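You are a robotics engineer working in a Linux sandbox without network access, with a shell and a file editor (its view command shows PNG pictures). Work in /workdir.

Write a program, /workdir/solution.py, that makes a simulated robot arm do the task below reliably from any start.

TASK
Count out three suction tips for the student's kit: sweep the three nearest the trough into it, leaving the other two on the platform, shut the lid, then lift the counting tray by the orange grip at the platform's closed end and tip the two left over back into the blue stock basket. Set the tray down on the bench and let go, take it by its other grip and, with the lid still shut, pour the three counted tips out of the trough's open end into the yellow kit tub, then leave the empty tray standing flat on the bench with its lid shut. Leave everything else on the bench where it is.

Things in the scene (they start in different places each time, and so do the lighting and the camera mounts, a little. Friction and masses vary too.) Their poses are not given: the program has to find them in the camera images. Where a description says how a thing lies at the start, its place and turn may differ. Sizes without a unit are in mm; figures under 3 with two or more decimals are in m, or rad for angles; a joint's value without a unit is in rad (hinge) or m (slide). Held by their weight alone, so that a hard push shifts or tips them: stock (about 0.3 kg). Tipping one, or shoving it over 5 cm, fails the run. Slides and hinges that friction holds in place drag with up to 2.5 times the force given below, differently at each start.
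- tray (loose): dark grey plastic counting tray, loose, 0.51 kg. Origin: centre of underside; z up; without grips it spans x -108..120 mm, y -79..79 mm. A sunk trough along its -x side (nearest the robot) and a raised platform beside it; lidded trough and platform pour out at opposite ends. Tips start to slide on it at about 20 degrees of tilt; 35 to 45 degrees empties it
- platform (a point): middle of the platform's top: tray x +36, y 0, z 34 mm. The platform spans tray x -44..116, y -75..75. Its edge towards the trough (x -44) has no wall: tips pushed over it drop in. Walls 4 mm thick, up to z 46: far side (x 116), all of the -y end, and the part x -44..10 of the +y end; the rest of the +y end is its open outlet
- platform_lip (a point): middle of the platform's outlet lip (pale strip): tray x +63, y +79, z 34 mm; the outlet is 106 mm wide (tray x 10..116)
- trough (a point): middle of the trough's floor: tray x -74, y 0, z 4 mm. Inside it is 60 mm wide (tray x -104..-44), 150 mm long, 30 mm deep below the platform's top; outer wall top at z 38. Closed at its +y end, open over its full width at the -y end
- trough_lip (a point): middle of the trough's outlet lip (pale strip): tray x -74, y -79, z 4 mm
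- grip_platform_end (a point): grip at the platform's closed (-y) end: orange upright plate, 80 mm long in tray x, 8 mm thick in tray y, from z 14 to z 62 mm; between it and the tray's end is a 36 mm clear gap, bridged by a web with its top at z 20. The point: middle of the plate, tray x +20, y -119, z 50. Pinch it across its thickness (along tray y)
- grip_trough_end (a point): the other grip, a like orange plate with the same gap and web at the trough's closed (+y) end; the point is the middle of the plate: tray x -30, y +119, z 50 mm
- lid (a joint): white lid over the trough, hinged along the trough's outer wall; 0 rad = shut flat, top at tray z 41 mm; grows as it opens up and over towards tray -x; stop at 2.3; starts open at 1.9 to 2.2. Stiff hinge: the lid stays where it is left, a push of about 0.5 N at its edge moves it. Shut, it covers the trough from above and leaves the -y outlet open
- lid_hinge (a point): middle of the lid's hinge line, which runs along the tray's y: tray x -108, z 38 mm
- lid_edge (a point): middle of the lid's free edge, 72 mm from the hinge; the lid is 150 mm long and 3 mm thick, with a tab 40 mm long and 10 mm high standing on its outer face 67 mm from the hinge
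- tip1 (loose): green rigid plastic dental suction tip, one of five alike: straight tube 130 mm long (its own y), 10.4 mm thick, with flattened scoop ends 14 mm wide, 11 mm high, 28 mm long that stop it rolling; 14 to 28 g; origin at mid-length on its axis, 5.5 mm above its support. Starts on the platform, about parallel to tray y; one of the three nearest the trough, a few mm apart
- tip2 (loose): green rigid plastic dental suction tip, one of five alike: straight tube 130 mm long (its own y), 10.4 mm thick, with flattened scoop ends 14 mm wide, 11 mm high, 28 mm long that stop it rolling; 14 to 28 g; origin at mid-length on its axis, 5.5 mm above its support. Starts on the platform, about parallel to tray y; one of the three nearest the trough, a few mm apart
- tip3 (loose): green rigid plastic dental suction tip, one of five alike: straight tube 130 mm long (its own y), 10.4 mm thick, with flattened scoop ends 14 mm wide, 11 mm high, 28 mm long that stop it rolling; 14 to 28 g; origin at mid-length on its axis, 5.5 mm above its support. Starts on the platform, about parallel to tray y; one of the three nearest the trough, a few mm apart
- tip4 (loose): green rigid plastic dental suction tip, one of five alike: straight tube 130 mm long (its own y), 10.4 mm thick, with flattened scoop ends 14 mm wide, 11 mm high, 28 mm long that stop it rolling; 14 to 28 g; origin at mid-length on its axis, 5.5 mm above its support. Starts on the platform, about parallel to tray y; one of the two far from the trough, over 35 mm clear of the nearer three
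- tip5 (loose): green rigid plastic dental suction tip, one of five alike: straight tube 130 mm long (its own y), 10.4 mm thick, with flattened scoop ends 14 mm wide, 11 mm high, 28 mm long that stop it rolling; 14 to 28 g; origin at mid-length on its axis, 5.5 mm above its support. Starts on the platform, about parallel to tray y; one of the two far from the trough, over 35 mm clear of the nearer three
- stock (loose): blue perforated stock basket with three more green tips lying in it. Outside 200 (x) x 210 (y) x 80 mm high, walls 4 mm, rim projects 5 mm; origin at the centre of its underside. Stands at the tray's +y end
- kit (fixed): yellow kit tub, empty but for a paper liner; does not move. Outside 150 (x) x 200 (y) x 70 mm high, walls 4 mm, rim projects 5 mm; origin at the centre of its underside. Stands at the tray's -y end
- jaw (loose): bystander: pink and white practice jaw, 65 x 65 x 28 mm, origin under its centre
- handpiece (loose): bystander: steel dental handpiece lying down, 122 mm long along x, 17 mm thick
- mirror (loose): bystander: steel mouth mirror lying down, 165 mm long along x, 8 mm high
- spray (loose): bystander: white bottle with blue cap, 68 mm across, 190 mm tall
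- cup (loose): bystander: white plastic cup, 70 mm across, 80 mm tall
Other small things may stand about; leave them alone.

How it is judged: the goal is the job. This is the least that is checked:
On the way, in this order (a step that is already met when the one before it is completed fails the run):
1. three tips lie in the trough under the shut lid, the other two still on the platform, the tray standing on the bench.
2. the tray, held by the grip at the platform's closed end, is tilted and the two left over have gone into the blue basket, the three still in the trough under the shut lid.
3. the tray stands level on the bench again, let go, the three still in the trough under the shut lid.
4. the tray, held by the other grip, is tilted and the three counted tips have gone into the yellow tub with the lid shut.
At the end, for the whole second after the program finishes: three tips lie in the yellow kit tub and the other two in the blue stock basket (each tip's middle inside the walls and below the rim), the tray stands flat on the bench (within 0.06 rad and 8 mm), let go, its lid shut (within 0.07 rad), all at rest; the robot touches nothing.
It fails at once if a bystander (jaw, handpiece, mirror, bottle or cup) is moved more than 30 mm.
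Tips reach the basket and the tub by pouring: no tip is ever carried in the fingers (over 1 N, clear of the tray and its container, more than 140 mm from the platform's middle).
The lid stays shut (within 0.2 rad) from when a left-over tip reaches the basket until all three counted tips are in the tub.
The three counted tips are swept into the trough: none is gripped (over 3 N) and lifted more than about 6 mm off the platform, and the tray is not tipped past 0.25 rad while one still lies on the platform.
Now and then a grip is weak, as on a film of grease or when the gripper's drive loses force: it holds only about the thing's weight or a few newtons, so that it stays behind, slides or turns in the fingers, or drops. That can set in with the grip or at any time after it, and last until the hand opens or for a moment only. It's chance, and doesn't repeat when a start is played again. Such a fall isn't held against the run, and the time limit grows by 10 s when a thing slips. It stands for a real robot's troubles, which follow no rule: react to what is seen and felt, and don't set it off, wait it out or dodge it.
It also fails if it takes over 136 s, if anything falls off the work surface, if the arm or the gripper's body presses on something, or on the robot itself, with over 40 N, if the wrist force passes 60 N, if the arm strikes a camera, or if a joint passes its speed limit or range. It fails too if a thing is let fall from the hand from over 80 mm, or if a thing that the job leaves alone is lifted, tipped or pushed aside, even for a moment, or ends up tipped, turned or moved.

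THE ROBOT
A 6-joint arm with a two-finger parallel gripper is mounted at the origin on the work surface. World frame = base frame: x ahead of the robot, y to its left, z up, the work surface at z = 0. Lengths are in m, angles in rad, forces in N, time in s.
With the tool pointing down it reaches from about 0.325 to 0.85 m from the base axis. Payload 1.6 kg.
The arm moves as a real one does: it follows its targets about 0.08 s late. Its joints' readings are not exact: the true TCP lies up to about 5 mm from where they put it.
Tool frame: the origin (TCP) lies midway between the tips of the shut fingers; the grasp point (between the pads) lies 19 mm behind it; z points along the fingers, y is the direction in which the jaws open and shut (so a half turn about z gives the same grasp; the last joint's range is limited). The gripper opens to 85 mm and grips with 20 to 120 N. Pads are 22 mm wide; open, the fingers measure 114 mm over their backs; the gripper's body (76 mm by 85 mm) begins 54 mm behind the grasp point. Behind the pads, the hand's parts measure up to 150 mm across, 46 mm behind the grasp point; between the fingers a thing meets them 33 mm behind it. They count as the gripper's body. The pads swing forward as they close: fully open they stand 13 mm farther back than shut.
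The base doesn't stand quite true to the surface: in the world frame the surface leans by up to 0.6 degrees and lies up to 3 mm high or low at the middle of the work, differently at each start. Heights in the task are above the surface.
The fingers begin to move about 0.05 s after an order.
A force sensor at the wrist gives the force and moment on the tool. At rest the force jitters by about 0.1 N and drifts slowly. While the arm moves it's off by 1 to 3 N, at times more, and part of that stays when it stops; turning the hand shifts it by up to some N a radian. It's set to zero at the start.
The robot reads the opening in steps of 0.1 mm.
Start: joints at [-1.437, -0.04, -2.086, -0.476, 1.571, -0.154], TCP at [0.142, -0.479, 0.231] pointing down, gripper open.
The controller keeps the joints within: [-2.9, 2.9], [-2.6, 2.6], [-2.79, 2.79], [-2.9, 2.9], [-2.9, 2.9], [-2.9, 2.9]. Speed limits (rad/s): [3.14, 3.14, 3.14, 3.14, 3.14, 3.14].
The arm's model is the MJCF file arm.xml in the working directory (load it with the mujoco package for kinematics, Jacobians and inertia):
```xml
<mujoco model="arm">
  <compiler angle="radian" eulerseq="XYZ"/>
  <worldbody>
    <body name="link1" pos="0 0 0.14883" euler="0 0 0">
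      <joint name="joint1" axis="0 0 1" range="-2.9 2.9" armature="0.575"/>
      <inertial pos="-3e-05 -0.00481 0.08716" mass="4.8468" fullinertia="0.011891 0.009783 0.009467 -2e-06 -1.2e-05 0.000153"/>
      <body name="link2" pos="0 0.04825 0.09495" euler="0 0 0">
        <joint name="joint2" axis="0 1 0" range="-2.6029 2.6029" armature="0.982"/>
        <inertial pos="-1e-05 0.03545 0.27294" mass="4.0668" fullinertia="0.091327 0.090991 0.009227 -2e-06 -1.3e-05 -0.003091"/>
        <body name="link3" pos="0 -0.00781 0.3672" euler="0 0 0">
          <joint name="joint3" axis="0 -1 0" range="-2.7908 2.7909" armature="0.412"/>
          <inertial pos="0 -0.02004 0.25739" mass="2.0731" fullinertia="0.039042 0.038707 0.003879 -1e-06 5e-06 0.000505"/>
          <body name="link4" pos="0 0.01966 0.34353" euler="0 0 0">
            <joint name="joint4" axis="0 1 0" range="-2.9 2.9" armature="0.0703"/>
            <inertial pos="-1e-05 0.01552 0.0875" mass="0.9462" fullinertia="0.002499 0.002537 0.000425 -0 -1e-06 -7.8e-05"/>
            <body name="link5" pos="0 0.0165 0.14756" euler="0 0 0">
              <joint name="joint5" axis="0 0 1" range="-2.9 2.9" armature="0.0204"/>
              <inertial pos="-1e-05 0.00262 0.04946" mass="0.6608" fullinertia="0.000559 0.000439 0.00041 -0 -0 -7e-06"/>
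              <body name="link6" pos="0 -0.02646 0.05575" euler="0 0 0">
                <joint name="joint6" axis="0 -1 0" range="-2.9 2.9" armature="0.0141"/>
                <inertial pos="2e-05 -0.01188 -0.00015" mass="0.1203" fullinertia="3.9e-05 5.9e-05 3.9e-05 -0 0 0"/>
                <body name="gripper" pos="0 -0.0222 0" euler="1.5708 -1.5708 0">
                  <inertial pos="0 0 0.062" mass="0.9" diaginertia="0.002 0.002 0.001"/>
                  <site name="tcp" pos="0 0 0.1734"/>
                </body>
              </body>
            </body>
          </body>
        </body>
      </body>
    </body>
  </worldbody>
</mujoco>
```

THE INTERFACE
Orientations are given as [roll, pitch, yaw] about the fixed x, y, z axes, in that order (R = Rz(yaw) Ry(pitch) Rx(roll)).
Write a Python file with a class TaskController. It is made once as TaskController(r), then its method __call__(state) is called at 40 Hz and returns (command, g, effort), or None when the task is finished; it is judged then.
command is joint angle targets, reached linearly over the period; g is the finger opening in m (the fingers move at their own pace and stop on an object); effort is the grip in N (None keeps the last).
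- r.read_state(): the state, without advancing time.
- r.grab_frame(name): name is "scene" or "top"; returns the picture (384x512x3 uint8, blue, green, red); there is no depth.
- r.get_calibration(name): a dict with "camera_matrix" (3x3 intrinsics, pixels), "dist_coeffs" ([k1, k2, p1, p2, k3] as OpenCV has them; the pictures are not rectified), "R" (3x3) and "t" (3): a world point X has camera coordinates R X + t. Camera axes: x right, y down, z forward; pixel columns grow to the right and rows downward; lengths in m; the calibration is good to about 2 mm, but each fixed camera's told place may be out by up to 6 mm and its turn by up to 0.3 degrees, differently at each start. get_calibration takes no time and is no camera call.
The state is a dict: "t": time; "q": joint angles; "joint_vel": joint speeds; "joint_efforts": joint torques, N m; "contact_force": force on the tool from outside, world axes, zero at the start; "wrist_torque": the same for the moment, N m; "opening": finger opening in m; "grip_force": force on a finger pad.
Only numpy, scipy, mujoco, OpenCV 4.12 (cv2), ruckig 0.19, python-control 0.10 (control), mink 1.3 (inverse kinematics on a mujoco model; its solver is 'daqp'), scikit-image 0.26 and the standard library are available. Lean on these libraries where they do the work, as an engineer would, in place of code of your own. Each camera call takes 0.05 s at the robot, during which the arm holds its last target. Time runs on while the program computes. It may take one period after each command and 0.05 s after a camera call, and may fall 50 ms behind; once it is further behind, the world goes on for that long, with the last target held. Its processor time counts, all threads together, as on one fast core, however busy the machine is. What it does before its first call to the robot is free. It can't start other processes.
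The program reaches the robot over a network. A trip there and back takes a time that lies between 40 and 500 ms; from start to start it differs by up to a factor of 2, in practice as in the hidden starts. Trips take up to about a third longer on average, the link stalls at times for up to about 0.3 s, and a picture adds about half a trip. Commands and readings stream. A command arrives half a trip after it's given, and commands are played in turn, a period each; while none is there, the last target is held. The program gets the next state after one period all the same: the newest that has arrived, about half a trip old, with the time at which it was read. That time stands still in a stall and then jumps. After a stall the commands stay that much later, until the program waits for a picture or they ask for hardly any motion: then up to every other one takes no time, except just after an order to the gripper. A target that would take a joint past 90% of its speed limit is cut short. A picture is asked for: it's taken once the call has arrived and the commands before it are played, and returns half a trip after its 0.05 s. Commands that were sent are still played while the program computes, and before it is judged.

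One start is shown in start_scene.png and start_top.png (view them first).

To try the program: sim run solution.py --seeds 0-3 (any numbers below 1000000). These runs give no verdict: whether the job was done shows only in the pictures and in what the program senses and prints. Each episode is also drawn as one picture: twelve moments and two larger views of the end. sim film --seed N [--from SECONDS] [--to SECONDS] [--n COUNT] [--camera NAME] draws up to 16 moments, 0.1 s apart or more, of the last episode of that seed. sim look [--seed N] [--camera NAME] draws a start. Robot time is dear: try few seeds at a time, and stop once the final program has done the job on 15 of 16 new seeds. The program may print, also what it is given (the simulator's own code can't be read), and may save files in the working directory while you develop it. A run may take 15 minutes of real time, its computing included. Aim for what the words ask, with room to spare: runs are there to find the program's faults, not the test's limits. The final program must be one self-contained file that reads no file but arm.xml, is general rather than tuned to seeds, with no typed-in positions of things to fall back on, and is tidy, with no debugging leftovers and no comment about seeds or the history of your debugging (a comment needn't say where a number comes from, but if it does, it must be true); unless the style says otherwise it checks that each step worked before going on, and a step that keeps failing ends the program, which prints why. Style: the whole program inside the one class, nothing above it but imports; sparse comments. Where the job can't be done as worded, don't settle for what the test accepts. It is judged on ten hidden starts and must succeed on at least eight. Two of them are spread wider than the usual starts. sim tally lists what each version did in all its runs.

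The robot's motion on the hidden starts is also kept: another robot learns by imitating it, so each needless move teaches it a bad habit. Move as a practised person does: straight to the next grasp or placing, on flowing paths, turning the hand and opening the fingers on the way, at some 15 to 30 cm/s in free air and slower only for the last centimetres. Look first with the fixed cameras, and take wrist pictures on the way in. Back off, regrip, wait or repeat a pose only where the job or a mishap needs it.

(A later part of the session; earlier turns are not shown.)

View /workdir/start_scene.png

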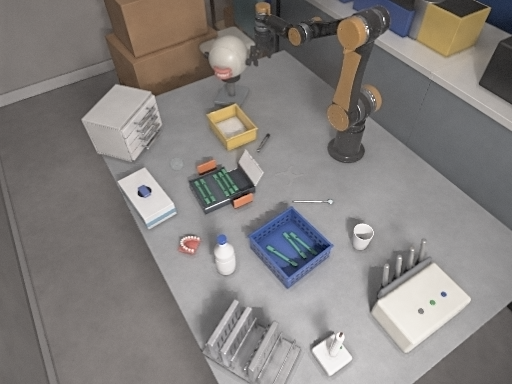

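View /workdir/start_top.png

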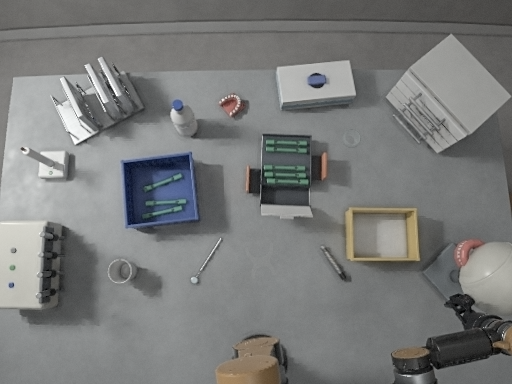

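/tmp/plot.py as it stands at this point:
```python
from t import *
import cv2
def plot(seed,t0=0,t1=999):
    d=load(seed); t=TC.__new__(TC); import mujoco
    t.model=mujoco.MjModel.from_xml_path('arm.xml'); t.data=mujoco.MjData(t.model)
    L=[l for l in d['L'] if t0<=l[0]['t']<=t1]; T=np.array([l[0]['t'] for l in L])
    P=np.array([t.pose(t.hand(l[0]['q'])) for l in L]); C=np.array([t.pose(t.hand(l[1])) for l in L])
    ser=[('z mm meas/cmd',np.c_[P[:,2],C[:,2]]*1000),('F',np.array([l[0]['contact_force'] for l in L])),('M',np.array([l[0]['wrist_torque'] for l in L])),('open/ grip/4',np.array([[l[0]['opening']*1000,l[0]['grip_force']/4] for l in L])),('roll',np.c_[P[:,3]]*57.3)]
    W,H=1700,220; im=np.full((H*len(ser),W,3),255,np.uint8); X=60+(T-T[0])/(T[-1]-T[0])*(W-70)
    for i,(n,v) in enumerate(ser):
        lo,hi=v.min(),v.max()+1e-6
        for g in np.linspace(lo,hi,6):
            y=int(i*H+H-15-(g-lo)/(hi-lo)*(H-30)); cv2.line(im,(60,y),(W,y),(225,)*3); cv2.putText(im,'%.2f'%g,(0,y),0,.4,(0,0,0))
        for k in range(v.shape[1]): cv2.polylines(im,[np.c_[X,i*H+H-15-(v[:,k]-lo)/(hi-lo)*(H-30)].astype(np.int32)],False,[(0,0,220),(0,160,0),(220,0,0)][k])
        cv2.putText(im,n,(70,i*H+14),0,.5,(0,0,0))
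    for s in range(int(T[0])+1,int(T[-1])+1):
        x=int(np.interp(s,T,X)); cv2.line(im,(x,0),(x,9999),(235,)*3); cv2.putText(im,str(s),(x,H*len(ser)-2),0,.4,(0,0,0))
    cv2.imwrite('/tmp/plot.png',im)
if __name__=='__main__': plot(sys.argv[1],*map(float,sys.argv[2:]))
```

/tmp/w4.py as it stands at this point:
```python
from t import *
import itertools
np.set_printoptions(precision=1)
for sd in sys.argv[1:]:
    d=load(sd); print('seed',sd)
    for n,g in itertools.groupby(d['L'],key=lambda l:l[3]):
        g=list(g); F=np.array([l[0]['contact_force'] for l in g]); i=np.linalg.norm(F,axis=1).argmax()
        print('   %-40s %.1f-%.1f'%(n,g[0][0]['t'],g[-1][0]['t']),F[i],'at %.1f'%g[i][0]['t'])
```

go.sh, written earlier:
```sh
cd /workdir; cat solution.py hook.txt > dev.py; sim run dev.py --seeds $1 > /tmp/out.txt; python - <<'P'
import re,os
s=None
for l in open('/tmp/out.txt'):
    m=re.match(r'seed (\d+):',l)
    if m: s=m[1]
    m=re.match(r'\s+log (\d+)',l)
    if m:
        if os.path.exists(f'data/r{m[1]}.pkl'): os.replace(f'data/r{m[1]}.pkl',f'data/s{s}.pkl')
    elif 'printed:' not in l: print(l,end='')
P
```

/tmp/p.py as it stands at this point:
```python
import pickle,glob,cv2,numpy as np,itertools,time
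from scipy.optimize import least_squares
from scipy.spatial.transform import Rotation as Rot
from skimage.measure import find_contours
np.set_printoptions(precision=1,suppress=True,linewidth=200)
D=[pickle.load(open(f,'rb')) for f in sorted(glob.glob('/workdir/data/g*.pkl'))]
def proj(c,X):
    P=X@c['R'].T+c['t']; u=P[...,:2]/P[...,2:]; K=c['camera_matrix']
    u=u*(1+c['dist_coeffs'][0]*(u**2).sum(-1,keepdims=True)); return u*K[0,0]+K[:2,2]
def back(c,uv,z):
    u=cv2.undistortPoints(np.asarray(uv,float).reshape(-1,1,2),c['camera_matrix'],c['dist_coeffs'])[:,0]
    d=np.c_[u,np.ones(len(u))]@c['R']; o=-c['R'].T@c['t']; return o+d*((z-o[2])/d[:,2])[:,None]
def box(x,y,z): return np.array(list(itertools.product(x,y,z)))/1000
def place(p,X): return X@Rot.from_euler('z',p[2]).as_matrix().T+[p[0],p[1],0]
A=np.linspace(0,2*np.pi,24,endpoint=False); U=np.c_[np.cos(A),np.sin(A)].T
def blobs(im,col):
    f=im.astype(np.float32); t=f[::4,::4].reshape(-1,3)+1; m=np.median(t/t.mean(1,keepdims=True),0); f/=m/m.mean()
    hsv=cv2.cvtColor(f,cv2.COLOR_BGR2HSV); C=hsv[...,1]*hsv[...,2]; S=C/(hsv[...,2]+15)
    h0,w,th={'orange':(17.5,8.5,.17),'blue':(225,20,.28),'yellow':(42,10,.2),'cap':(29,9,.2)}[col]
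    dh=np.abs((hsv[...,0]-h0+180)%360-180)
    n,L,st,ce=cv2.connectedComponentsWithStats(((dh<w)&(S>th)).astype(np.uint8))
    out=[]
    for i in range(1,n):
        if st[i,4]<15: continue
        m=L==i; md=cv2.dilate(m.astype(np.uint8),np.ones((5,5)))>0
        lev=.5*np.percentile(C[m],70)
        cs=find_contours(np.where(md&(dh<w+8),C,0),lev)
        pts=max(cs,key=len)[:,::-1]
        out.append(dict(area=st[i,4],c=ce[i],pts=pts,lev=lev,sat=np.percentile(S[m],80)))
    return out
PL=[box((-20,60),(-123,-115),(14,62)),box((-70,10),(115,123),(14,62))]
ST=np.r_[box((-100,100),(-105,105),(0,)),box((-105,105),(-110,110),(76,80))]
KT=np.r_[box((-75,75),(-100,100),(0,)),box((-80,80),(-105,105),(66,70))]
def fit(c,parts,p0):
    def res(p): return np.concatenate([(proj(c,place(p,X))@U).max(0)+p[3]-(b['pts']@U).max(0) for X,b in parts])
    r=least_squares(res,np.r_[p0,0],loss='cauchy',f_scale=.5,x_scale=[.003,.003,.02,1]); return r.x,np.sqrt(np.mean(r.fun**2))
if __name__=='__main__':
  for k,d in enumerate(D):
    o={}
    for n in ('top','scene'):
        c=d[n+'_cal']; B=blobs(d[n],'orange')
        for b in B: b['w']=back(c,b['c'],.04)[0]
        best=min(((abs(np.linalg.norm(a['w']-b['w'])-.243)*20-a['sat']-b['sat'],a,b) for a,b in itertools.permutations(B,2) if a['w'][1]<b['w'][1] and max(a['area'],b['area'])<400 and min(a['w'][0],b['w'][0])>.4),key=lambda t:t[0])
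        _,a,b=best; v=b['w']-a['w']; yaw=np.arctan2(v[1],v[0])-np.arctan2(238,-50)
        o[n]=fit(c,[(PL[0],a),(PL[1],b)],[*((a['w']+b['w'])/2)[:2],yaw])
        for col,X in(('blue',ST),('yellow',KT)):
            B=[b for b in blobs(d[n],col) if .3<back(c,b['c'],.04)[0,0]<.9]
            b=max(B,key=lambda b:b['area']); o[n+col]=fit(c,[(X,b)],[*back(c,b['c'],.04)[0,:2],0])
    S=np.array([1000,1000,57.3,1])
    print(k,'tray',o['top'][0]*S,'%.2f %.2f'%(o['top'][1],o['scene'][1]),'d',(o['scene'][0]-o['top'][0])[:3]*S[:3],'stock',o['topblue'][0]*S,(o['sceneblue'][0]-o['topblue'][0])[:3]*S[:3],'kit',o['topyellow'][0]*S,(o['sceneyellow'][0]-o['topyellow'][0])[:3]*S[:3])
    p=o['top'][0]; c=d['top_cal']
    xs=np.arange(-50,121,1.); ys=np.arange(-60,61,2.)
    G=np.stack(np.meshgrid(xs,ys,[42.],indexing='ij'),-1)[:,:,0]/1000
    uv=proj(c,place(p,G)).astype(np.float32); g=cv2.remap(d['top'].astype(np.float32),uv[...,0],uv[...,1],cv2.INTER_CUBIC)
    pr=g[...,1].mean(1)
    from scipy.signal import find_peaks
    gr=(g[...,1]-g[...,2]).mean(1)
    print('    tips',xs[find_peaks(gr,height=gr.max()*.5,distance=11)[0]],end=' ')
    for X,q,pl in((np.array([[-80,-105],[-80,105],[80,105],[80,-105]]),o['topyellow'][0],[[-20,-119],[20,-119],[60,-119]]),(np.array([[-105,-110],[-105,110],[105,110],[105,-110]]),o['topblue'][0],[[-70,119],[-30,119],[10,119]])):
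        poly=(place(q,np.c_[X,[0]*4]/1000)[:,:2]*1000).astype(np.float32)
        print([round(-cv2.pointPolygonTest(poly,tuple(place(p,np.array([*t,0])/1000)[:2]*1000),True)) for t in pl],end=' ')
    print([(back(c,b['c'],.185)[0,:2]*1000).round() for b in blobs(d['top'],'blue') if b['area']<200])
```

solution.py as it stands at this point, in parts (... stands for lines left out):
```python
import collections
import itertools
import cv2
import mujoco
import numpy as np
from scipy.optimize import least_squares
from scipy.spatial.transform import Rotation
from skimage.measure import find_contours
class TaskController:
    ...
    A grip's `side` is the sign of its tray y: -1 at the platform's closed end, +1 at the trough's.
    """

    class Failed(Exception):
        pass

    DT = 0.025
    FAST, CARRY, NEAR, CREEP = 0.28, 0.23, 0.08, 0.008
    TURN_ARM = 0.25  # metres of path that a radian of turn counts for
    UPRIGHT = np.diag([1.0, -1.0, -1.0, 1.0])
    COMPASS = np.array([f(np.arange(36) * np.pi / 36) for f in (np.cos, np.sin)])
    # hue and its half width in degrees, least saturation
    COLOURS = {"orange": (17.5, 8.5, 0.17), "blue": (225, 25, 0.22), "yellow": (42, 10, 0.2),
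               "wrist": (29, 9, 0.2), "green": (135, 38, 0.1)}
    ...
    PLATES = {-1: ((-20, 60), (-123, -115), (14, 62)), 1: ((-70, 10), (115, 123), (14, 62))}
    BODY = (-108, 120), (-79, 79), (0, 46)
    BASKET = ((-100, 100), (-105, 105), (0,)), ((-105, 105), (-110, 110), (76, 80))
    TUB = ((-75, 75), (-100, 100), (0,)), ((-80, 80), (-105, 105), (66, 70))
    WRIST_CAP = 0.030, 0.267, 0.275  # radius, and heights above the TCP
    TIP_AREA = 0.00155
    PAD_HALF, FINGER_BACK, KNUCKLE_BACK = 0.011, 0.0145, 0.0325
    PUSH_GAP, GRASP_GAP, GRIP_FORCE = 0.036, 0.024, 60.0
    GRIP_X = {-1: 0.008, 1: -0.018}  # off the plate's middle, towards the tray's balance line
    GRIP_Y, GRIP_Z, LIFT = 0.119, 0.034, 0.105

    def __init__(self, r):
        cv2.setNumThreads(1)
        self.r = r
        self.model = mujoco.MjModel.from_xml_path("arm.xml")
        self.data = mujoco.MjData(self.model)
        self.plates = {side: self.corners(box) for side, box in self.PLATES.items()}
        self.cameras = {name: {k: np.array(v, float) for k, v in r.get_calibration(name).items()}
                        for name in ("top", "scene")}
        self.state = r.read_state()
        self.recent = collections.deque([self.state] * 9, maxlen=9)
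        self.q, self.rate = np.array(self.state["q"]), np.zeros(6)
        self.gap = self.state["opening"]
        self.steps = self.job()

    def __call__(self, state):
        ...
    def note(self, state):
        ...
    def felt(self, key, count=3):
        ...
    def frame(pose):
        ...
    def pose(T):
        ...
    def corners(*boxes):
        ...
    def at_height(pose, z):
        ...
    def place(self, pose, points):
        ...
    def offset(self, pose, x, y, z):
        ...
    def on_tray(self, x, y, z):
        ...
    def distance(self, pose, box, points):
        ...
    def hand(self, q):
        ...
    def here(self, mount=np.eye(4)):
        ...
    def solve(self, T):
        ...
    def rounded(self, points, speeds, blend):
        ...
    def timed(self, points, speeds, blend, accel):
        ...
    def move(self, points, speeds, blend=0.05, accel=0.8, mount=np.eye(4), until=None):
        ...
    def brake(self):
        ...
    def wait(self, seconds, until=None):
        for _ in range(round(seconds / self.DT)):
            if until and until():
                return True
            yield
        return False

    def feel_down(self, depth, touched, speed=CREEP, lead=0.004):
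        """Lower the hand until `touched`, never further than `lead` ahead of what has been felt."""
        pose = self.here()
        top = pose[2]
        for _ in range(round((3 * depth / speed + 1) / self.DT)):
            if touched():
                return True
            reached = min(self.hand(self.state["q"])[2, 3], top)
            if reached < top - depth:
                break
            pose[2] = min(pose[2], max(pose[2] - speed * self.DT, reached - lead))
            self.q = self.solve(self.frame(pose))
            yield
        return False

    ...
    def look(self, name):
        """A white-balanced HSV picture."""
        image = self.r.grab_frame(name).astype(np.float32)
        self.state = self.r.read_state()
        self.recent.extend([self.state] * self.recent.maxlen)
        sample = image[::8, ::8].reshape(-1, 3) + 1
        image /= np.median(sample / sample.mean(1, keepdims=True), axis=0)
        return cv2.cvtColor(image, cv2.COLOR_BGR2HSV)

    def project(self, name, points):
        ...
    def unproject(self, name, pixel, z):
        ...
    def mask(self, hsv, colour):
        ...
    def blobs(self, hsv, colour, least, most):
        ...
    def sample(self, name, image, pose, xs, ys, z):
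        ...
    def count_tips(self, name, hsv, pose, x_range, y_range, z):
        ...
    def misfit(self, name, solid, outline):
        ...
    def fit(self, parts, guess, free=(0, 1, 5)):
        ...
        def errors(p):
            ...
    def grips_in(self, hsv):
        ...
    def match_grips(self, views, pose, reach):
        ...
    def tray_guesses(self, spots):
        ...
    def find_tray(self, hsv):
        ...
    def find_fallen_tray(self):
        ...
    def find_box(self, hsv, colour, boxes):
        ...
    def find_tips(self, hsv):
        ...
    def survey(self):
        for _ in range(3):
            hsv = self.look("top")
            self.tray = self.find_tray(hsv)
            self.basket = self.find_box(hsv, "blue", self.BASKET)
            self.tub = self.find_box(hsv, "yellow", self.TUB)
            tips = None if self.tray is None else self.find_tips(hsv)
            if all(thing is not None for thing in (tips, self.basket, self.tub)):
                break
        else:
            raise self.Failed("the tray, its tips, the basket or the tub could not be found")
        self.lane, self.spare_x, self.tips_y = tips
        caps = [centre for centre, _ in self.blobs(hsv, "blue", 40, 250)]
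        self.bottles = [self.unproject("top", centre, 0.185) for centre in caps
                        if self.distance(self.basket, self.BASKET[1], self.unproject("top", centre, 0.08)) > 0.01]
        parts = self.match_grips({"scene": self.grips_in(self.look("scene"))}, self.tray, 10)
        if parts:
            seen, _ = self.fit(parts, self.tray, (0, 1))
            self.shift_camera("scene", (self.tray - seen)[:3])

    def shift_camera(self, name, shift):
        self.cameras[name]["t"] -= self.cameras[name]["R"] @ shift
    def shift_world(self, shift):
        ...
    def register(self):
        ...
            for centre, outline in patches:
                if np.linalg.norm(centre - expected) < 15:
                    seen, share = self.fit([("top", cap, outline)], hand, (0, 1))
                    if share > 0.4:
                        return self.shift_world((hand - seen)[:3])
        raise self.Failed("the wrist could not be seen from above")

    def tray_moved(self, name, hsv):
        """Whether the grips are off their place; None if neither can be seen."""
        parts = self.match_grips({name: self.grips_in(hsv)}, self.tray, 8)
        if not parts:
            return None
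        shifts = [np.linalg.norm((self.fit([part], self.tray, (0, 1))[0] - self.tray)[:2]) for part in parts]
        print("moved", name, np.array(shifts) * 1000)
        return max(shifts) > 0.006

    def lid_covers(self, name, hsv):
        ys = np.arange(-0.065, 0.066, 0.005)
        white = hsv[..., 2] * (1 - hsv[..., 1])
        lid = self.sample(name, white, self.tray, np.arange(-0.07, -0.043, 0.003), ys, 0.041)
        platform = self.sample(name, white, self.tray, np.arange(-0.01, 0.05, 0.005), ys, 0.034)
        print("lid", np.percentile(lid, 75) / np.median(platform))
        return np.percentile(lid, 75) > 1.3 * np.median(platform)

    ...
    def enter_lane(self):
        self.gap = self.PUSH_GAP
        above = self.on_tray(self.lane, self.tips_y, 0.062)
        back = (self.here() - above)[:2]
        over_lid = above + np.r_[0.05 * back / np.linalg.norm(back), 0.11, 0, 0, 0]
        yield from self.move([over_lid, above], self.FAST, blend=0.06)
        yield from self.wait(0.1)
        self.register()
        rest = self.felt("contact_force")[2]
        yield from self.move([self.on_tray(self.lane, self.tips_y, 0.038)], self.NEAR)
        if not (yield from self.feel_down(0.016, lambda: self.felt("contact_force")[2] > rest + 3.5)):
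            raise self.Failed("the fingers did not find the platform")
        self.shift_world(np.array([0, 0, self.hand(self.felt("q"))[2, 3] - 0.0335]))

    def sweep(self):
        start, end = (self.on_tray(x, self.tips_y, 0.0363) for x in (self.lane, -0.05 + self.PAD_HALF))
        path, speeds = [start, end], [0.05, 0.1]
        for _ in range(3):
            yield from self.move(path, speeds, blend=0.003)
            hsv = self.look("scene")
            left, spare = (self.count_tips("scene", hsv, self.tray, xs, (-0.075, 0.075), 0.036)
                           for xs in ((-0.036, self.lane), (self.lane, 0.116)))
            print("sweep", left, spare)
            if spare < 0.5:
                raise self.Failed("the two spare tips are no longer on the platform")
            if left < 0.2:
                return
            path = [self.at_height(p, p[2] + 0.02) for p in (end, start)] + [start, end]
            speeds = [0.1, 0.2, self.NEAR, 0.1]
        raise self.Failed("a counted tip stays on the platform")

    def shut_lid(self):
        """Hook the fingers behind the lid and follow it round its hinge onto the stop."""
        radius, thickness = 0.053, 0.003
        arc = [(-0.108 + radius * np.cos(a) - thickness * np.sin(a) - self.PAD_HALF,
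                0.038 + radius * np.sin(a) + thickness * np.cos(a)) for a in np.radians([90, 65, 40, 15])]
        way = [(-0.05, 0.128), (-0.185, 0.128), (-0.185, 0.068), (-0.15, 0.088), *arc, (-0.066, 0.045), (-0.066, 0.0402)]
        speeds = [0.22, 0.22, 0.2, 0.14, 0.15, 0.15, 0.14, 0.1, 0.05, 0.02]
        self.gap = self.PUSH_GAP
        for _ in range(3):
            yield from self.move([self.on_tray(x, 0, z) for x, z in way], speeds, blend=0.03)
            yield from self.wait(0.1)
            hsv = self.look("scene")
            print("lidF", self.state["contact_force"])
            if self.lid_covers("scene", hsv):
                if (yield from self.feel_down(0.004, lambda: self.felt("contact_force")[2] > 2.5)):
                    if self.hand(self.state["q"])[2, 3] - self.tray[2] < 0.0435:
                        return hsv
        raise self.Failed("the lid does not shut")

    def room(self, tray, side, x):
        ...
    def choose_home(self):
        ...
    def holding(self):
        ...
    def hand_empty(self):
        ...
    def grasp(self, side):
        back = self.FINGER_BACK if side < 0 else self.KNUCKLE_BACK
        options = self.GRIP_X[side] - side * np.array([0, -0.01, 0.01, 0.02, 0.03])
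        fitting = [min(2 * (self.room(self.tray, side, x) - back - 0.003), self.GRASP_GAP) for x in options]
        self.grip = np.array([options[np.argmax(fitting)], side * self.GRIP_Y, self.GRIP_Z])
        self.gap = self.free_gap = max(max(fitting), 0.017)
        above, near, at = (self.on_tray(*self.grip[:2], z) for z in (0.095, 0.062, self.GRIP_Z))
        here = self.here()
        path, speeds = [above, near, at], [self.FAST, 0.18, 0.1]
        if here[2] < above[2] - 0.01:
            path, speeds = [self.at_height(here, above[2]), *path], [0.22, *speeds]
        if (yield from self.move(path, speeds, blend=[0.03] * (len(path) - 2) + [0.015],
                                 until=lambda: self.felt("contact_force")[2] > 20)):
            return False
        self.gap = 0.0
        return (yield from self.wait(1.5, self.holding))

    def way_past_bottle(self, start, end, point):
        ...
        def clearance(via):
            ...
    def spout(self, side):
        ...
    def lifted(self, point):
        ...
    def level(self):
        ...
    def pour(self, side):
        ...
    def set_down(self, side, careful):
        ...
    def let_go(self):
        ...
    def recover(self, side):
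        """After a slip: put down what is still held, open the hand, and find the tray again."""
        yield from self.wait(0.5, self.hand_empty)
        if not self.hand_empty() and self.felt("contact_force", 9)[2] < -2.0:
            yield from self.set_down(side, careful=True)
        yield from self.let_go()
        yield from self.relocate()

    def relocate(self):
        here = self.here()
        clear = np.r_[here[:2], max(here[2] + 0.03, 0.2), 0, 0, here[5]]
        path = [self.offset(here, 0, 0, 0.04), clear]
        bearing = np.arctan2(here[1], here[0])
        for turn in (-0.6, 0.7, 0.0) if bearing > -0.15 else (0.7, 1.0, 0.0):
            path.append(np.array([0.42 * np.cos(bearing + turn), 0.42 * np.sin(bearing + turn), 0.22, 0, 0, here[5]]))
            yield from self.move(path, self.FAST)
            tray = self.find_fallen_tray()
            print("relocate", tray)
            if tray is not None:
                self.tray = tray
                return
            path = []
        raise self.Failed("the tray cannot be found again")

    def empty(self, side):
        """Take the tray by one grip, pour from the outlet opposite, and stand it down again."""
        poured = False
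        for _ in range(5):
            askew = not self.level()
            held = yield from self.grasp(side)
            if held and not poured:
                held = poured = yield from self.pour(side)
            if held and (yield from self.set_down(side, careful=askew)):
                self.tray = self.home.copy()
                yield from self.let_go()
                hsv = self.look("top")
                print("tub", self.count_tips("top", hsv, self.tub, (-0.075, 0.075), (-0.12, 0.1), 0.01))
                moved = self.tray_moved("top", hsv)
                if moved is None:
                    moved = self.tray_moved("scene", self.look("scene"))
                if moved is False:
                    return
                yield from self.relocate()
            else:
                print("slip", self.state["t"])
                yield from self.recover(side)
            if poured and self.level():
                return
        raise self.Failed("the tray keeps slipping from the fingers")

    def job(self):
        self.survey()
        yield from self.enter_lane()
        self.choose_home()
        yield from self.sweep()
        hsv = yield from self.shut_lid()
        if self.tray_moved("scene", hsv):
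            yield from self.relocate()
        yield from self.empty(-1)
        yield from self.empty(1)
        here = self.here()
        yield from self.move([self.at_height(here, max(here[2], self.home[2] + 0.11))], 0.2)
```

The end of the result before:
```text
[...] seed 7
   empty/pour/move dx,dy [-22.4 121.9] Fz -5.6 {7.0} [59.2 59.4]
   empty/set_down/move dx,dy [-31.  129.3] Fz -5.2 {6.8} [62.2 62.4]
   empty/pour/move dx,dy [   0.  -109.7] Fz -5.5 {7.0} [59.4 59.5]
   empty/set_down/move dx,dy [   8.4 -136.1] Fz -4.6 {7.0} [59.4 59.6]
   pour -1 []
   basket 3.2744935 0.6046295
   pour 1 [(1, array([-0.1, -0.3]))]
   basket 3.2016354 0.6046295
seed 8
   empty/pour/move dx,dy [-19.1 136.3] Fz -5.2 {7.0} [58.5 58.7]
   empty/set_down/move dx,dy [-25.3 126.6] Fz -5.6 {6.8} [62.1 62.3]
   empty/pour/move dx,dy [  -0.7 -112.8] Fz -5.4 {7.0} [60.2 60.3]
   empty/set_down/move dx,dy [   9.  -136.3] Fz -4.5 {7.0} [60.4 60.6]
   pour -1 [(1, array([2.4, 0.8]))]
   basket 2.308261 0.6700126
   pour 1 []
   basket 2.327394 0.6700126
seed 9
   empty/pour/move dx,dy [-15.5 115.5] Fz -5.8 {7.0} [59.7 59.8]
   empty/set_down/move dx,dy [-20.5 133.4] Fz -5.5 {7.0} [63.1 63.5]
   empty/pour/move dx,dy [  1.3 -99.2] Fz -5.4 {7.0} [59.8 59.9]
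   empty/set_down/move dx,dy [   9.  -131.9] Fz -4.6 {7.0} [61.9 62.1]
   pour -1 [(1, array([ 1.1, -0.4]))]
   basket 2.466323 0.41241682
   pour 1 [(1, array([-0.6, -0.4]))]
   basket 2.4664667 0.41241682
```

```bash
cd /workdir; python - <<'E'
s=open('solution.py').read()
def rep(a,b):
    global s
    assert s.count(a)==1,(s.count(a),a); s=s.replace(a,b)
rep("{-1: 0.008, 1: -0.018}","{-1: -0.002, 1: -0.017}")
rep("0.28, 0.23, 0.08, 0.008","0.28, 0.23, 0.08, 0.007")
rep("speed=CREEP, lead=0.004","speed=CREEP, lead=0.003")
rep("self.tips_y, 0.038)], self.NEAR)","self.tips_y, 0.0365)], self.NEAR)")
rep('''        way = [(-0.05, 0.128), (-0.185, 0.128), (-0.185, 0.068), (-0.15, 0.088), *arc, (-0.066, 0.045), (-0.066, 0.0402)]
        speeds = [0.22, 0.22, 0.2, 0.14, 0.15, 0.15, 0.14, 0.1, 0.05, 0.02]
''','''        way = [(-0.05, 0.128), (-0.192, 0.128), (-0.192, 0.066), (-0.17, 0.062), (-0.148, 0.088), (-0.124, 0.098),
               *arc, (-0.066, 0.045), (-0.066, 0.0398)]
        speeds = [0.22, 0.22, 0.2, 0.12, 0.11, 0.13, 0.15, 0.15, 0.1, 0.05, 0.02]
''')
rep("[90, 65, 40, 15]","[65, 40, 15]")
rep('''            hsv = self.look("scene")
            print("lidF", self.state["contact_force"])
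            if self.lid_covers("scene", hsv):
                if (yield from self.feel_down(0.004, lambda: self.felt("contact_force")[2] > 2.5)):
                    if self.hand(self.state["q"])[2, 3] - self.tray[2] < 0.0435:
                        return hsv
''','''            self.look("scene")
            print("lidF", self.state["contact_force"])
            if self.lid_covers("scene"):
                stopped = yield from self.feel_down(0.004, lambda: self.felt("contact_force")[2] > 2.5, lead=0.0015)
                if stopped and self.hand(self.state["q"])[2, 3] - self.tray[2] < 0.0435:
                    return
''')
rep('''        return cv2.cvtColor(image, cv2.COLOR_BGR2HSV)
''','''        self.pictures[name] = cv2.cvtColor(image, cv2.COLOR_BGR2HSV)
        return self.pictures[name]
''')
rep("        self.state = r.read_state()\n","        self.pictures = {}\n        self.state = r.read_state()\n")
a=s.index("    def tray_moved"); b=s.index("        ys = np.arange(-0.065, 0.066")
s=s[:a]+'''    def follow_tray(self, name):
        """Take up a small shift of the standing tray from the last picture; False if it is not there."""
        parts = self.match_grips({name: self.grips_in(self.pictures[name])}, self.tray, 8)
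        shifts = [self.fit([part], self.tray, (0, 1))[0] - self.tray for part in parts]
        print("moved", name, np.array(shifts).reshape(-1, 6)[:, :2].ravel() * 1000)
        if not shifts or np.abs(shifts).max() > 0.01:
            return False
        self.tray += np.mean(shifts, axis=0)
        return True

    def spilled(self):
        """Whether the last top picture shows a tip outside the tray, the basket and the tub."""
        hsv = self.pictures["top"]
        green = (self.mask(hsv, "green") & (hsv[..., 1] > 0.18) & ~self.green_at_start).astype(np.uint8)
        for pose, boxes in (self.tray, [self.BODY]), (self.basket, self.BASKET), (self.tub, self.TUB):
            hull = cv2.convexHull(self.project("top", self.place(pose, self.corners(*boxes))).astype(np.int32))
            cv2.fillConvexPoly(green, hull, 0)
        print("spill", cv2.connectedComponentsWithStats(green)[2][1:, cv2.CC_STAT_AREA].max(initial=0))
        return cv2.connectedComponentsWithStats(green)[2][1:, cv2.CC_STAT_AREA].max(initial=0) > 80

    def lid_covers(self, name):
        hsv = self.pictures[name]
'''+s[b:]
rep("        self.lane, self.spare_x, self.tips_y = tips\n",'''        self.lane, self.spare_x, self.tips_y = tips
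        self.green_at_start = cv2.dilate(self.mask(hsv, "green").astype(np.uint8), np.ones((7, 7))) > 0
''')
rep("np.array([0, -0.01, 0.01, 0.02, 0.03])","np.array([0, 0.01, 0.02, 0.03, 0.045])")
a=s.index("    def relocate")
s=s[:a]+'''    def relocate(self):
        """Lift the hand, and swing it out of the cameras' way if need be, until the tray is seen."""
        here = self.here()
        path = [self.offset(here, 0, 0, 0.04), np.r_[here[:2], max(here[2] + 0.05, 0.18), 0, 0, here[5]]]
        bearing = np.arctan2(here[1], here[0])
        for turn in (0.7, -0.6, 0.0) if bearing < 0.2 else (-0.7, -1.1, 0.0):
            yield from self.move(path, self.FAST)
            tray = self.find_fallen_tray()
            print("relocate", tray)
            if tray is not None:
                self.tray = tray
                return
            path = [np.array([0.42 * np.cos(bearing + turn), 0.42 * np.sin(bearing + turn), 0.24, 0, 0, here[5]])]
        raise self.Failed("the tray cannot be found again")

    def empty(self, side):
        """Take the tray by one grip, pour from the outlet opposite, and stand it down again."""
        poured = False
        for _ in range(5):
            askew = not self.level()
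            held = yield from self.grasp(side)
            if held and not poured:
                held = poured = yield from self.pour(side)
            if held and (yield from self.set_down(side, careful=askew)):
                self.tray = self.home.copy()
                yield from self.let_go()
                self.look("top")
                if not self.follow_tray("top"):
                    yield from self.relocate()
            else:
                print("slip", self.state["t"])
                yield from self.recover(side)
            if self.spilled():
                raise self.Failed("a tip has fallen on the bench")
            if self.level():
                if not any(self.lid_covers(name) for name in self.cameras if name == "top" or not held):
                    yield from self.shut_lid()
                if poured:
                    return
        raise self.Failed("the tray keeps slipping from the fingers")

    def job(self):
        self.survey()
        yield from self.enter_lane()
        self.choose_home()
        yield from self.sweep()
        yield from self.shut_lid()
        if not self.follow_tray("scene"):
            yield from self.relocate()
        yield from self.empty(-1)
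        for _ in range(2):
            yield from self.empty(1)
            count = self.count_tips("top", self.pictures["top"], self.tub, (-0.075, 0.075), (-0.12, 0.1), 0.01)
            print("tub", count)
            if count > 2.45:
                break
        here = self.here()
        yield from self.move([self.at_height(here, max(here[2], self.home[2] + 0.11))], 0.2)
        if count <= 2.45:
            raise self.Failed("fewer than three tips can be seen in the tub")
'''
rep('''            if self.level():
                if not any(self.lid_covers(name) for name in self.cameras if name == "top" or not held):
                    yield from self.shut_lid()
                if poured:
                    return
''','''            if self.level() and not held and not any(map(self.lid_covers, self.cameras)):
                yield from self.shut_lid()
            if self.level() and poured:
                return
''')
rep('''            if held and (yield from self.set_down(side, careful=askew)):
                self.tray''','''            if held:
                held = yield from self.set_down(side, careful=askew)
            if held:
                self.tray''')
open('solution.py','w').write(s)
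h=open('hook.txt').read()
h=h.replace("        print('log',self.id)","""        print('log',self.id)
        import json,os
        self.inj=None; self.cnt={}
        if os.path.exists('inject.json'):
            q=json.load(open('inject.json'))
            for k,c in enumerate(q):
                try: os.mkdir(f'data/lock{k}'); self.inj=c; print('inject',c); break
                except FileExistsError: pass""")
h=h.replace("        return out\n","""        if out and self.inj:
            ph,side,t0,dur,gap=self.inj
            if ph in names and hasattr(self,'grip') and np.sign(self.grip[1])==side and not self.cnt.get('on'):
                self.cnt[ph]=self.cnt.get(ph,0)+1
                if self.cnt[ph]>=t0: self.cnt['on']=1; print('inject at',st['t'])
            if self.cnt.get('on') and self.cnt['on']<=dur:
                self.cnt['on']+=1; out=(out[0],max(gap,out[1]),20)
        return out
""")
open('hook.txt','w').write(h)
E
echo '[["pour",-1,1,25,0.016],["pour",-1,14,3,0.009],["pour",1,12,10,0.016],["set_down",-1,60,2,0.009]]' > inject.json; rmdir data/lock* 2>/dev/null; time bash go.sh 10-13
```

```text
seed 10: ran (44.35 s, 0.25 s of it while the program computed)
  peaks (forces smoothed over 0.04 s; joint_speed as a share of its limit): {'wrist_N': 20.33, 'joint_speed': 0.5}
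    inject ['pour', -1, 1, 25, 0.016]
    sweep 0.0043397173 4.601729
    lidF [-5.6027  2.1007 11.7817]
    lid 1.9093094
    moved scene [ 6.383  -2.0479 -0.9719 -0.0324]
    inject at 16.225
    slip 16.8667
    relocate [ 0.6152 -0.0756 -0.0034  0.      0.     -0.2766]
    spill 0
    lid 2.013813
    pour 0.0 [-0.0122 -0.2517 -5.402 ] [ 0.8125 -0.1434  0.0083] 0.006834
    moved top [2.0531 2.6112]
    spill 0
    pour 0.0 [-0.191  -0.2318 -5.2439] [-0.7605 -0.0909  0.0072] 0.006968
    moved top [-1.433   2.7735]
    spill 0
    tub 3.4630315
seed 11: ran (45.83 s, 0.37 s of it while the program computed)
  peaks (forces smoothed over 0.04 s; joint_speed as a share of its limit): {'wrist_N': 19.53, 'joint_speed': 0.43}
    inject ['pour', 1, 12, 10, 0.016]
    sweep 0.0 4.2359324
    lidF [-2.6868  0.9933  6.215 ]
    lid 2.0653014
    moved scene [-0.0698 -1.3675  0.2938  1.5184]
    pour 0.0 [-0.0661  0.7466 -5.5804] [0.7948 0.0618 0.0005] 0.006834
    moved top [0.4468 1.8298]
    spill 1
    inject at 27.15
    slip 27.6
    relocate None
    relocate [ 0.6066 -0.0647 -0.0053  0.      0.     -0.3648]
    spill 4
    lid 1.9359599
    pour 0.0 [-0.1306 -0.0605 -5.0284] [-0.7564  0.205  -0.0134] 0.006968
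    moved top [-0.394   1.1679]
    spill 4
    tub 3.6121924
seed 12: ran (40.83 s, 0.24 s of it while the program computed)
  peaks (forces smoothed over 0.04 s; joint_speed as a share of its limit): {'wrist_N': 26.8, 'joint_speed': 0.47}
    inject ['set_down', -1, 60, 2, 0.009]
    sweep 0.0 4.4101157
    lidF [-0.8752  0.2578  3.0173]
    lid 2.151044
    moved scene [ 1.1087 -0.6956 -1.1022  0.4038]
    pour 0.0 [-0.4888  0.1924 -5.0449] [ 0.8273 -0.0893  0.0127] 0.006968
    inject at 19.475
    slip 19.9083
    relocate [ 0.5631  0.0528 -0.0014  0.      0.     -0.2463]
    spill 1
    lid 1.8999951
    pour 0.0 [-0.3844  0.3016 -4.964 ] [-0.7956 -0.0921 -0.0095] 0.006834
    moved top [1.7568 3.3248]
    spill 1
    tub 2.8018296
seed 13: ran (50.63 s, 0.26 s of it while the program computed)
  peaks (forces smoothed over 0.04 s; joint_speed as a share of its limit): {'wrist_N': 21.35, 'joint_speed': 0.41}
    inject ['pour', -1, 14, 3, 0.009]
    sweep 0.0009979839 4.149337
    lidF [-4.8865 -0.4846 10.7494]
    lid 2.1668546
    moved scene [ 0.4148 -0.2626  0.3332 -0.2353]
    inject at 16.0833
    slip 16.625
    relocate [ 0.5812  0.1646 -0.0036  0.      0.     -0.1764]
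    spill 0
    lid 1.8190212
    pour 0.0 [ 0.4289  0.0387 -5.614 ] [0.7957 0.1445 0.0028] 0.006968
    moved top [0.5536 5.4916]
    spill 1
    pour 0.0 [ 0.8801 -0.445  -5.6761] [-0.7738 -0.0512  0.0207] 0.006968
    moved top [3.6358 2.4456]
    spill 1
    tub 2.9869404
seed 10 drawn, picture: /workdir/pics/film_44_10.png
seed 11 drawn, picture: /workdir/pics/film_44_11.png
seed 12 drawn, picture: /workdir/pics/film_44_12.png
seed 13 drawn, picture: /workdir/pics/film_44_13.png
4 run

real	1m21.757s
user	0m0.059s
sys	0m0.019s
```

```bash
cd /workdir; python /tmp/plot.py 13 14 30; python /tmp/w4.py 13 12 | grep -v "enter_lane\|sweep"; sim film --seed 13 --from 15.8 --to 27 --n 16
```

View /tmp/plot.png

View /workdir/pics/film_44_13.png

```text
seed 13
   shut_lid/move                            8.8-12.7 [ 1.1 -0.3  2.3] at 11.3
   shut_lid/wait                            12.8-12.8 [0.2 0.6 0.8] at 12.8
   empty/grasp/move                         12.8-15.1 [-2.9 -3.4 15. ] at 14.0
   empty/grasp/wait                         15.1-15.8 [ 0.2 -4.6 -0.4] at 15.7
   empty/pour/move                          15.8-16.6 [-0.1 -0.  -8.5] at 16.5
   empty/pour/move/brake                    16.6-16.6 [ 0.3  1.4 -3.9] at 16.6
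   empty/recover/wait                       16.6-17.1 [  0.2  -1.3 -10.8] at 16.7
   empty/recover/set_down/move              17.1-18.3 [-0.4 -3.7 -5.6] at 17.9
   empty/recover/set_down/feel_down         18.3-24.2 [ 0.1  0.4 -9.9] at 18.4
   empty/recover/let_go/wait                24.2-24.4 [-5.1 -0.8  9. ] at 24.4
   empty/recover/relocate/move              24.4-25.4 [-8.7 -1.7 19.8] at 24.6
   empty/grasp/move                         25.4-27.8 [ 0.6 -0.8  2.3] at 27.4
   empty/grasp/wait                         27.8-28.4 [-2.1 -9.3  1.2] at 28.4
   empty/pour/move                          28.5-31.5 [ 0.  -0.1 -8.4] at 29.2
   empty/pour/wait                          31.5-31.6 [ 1.1  0.2 -6.8] at 31.5
   empty/set_down/move                      31.6-34.8 [ 0.9 -1.1 -7.4] at 33.6
   empty/set_down/feel_down                 34.9-35.5 [ 0.4 -0.1 -6.8] at 34.9
   empty/let_go/wait                        35.5-35.6 [-2.4 -1.8  7.5] at 35.6
   empty/grasp/move                         35.7-38.3 [-3.2 -1.7  8.9] at 35.7
   empty/grasp/wait                         38.3-38.9 [ 4.1 -5.9  1.7] at 38.9
   empty/pour/move                          38.9-42.8 [-0.5  0.5 -8.8] at 39.8
   empty/pour/wait                          42.8-42.9 [ 0.6  0.2 -5.3] at 42.9
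   empty/set_down/move                      43.0-46.8 [-0.6  0.4 -7.4] at 45.0
   empty/set_down/feel_down                 46.8-47.4 [ 0.4 -0.7 -6.6] at 47.1
   empty/let_go/wait                        47.4-47.5 [ 0.2  1.7 -0.3] at 47.5
   move                                     47.5-48.9 [-0.   1.6 -0.2] at 47.5
                                            48.9-48.9 [ 0.3  1.  -0.7] at 48.9
seed 12
   shut_lid/move                            7.6-11.4 [-2.  -1.5  0. ] at 10.7
   shut_lid/wait                            11.5-11.6 [-1.1 -0.1  0.6] at 11.5
   empty/grasp/move                         11.6-13.7 [-6.6 -4.5 14. ] at 12.4
   empty/grasp/wait                         13.8-14.3 [-1.9 -8.6  1.3] at 14.2
   empty/pour/move                          14.3-17.4 [-0.8 -0.9 -7.9] at 15.0
   empty/pour/wait                          17.4-17.5 [-1.  -0.2 -5.5] at 17.5
   empty/set_down/move                      17.5-19.8 [-0.7 -1.3 -6.7] at 19.8
   empty/set_down/move/brake                19.9-19.9 [ 0.4 -3.5 -9.8] at 19.9
   empty/recover/wait                       19.9-20.4 [  0.2  -3.  -10.8] at 19.9
   empty/recover/set_down/move              20.4-21.3 [ 0.  -0.5 -6.2] at 21.3
   empty/recover/set_down/feel_down         21.3-25.9 [-0.8  0.2 -6.2] at 21.4
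   empty/recover/let_go/wait                26.0-26.1 [-6.1 -1.3 11.6] at 26.1
   empty/recover/relocate/move              26.2-27.1 [-9.2 -2.4 17.1] at 26.3
   empty/grasp/move                         27.2-30.0 [1.1 2.5 0.6] at 29.3
   empty/grasp/wait                         30.0-30.5 [-5.6  1.6  9.5] at 30.5
   empty/pour/move                          30.6-33.7 [-0.3  6.4 -4.8] at 33.0
   empty/pour/wait                          33.7-33.8 [-0.1  0.8 -5.2] at 33.7
   empty/set_down/move                      33.9-37.1 [ 0.2  0.3 -7.8] at 36.0
   empty/set_down/feel_down                 37.1-37.7 [ 0.8 -2.2 -5.9] at 37.3
   empty/let_go/wait                        37.7-37.9 [0.1 0.5 1.4] at 37.9
   move                                     38.0-39.2 [-2.7 -0.   5.3] at 38.0
                                            39.2-39.2 [ 0.2 -0.7  0.1] at 39.2
picture: /workdir/pics/part_2_13.png
```

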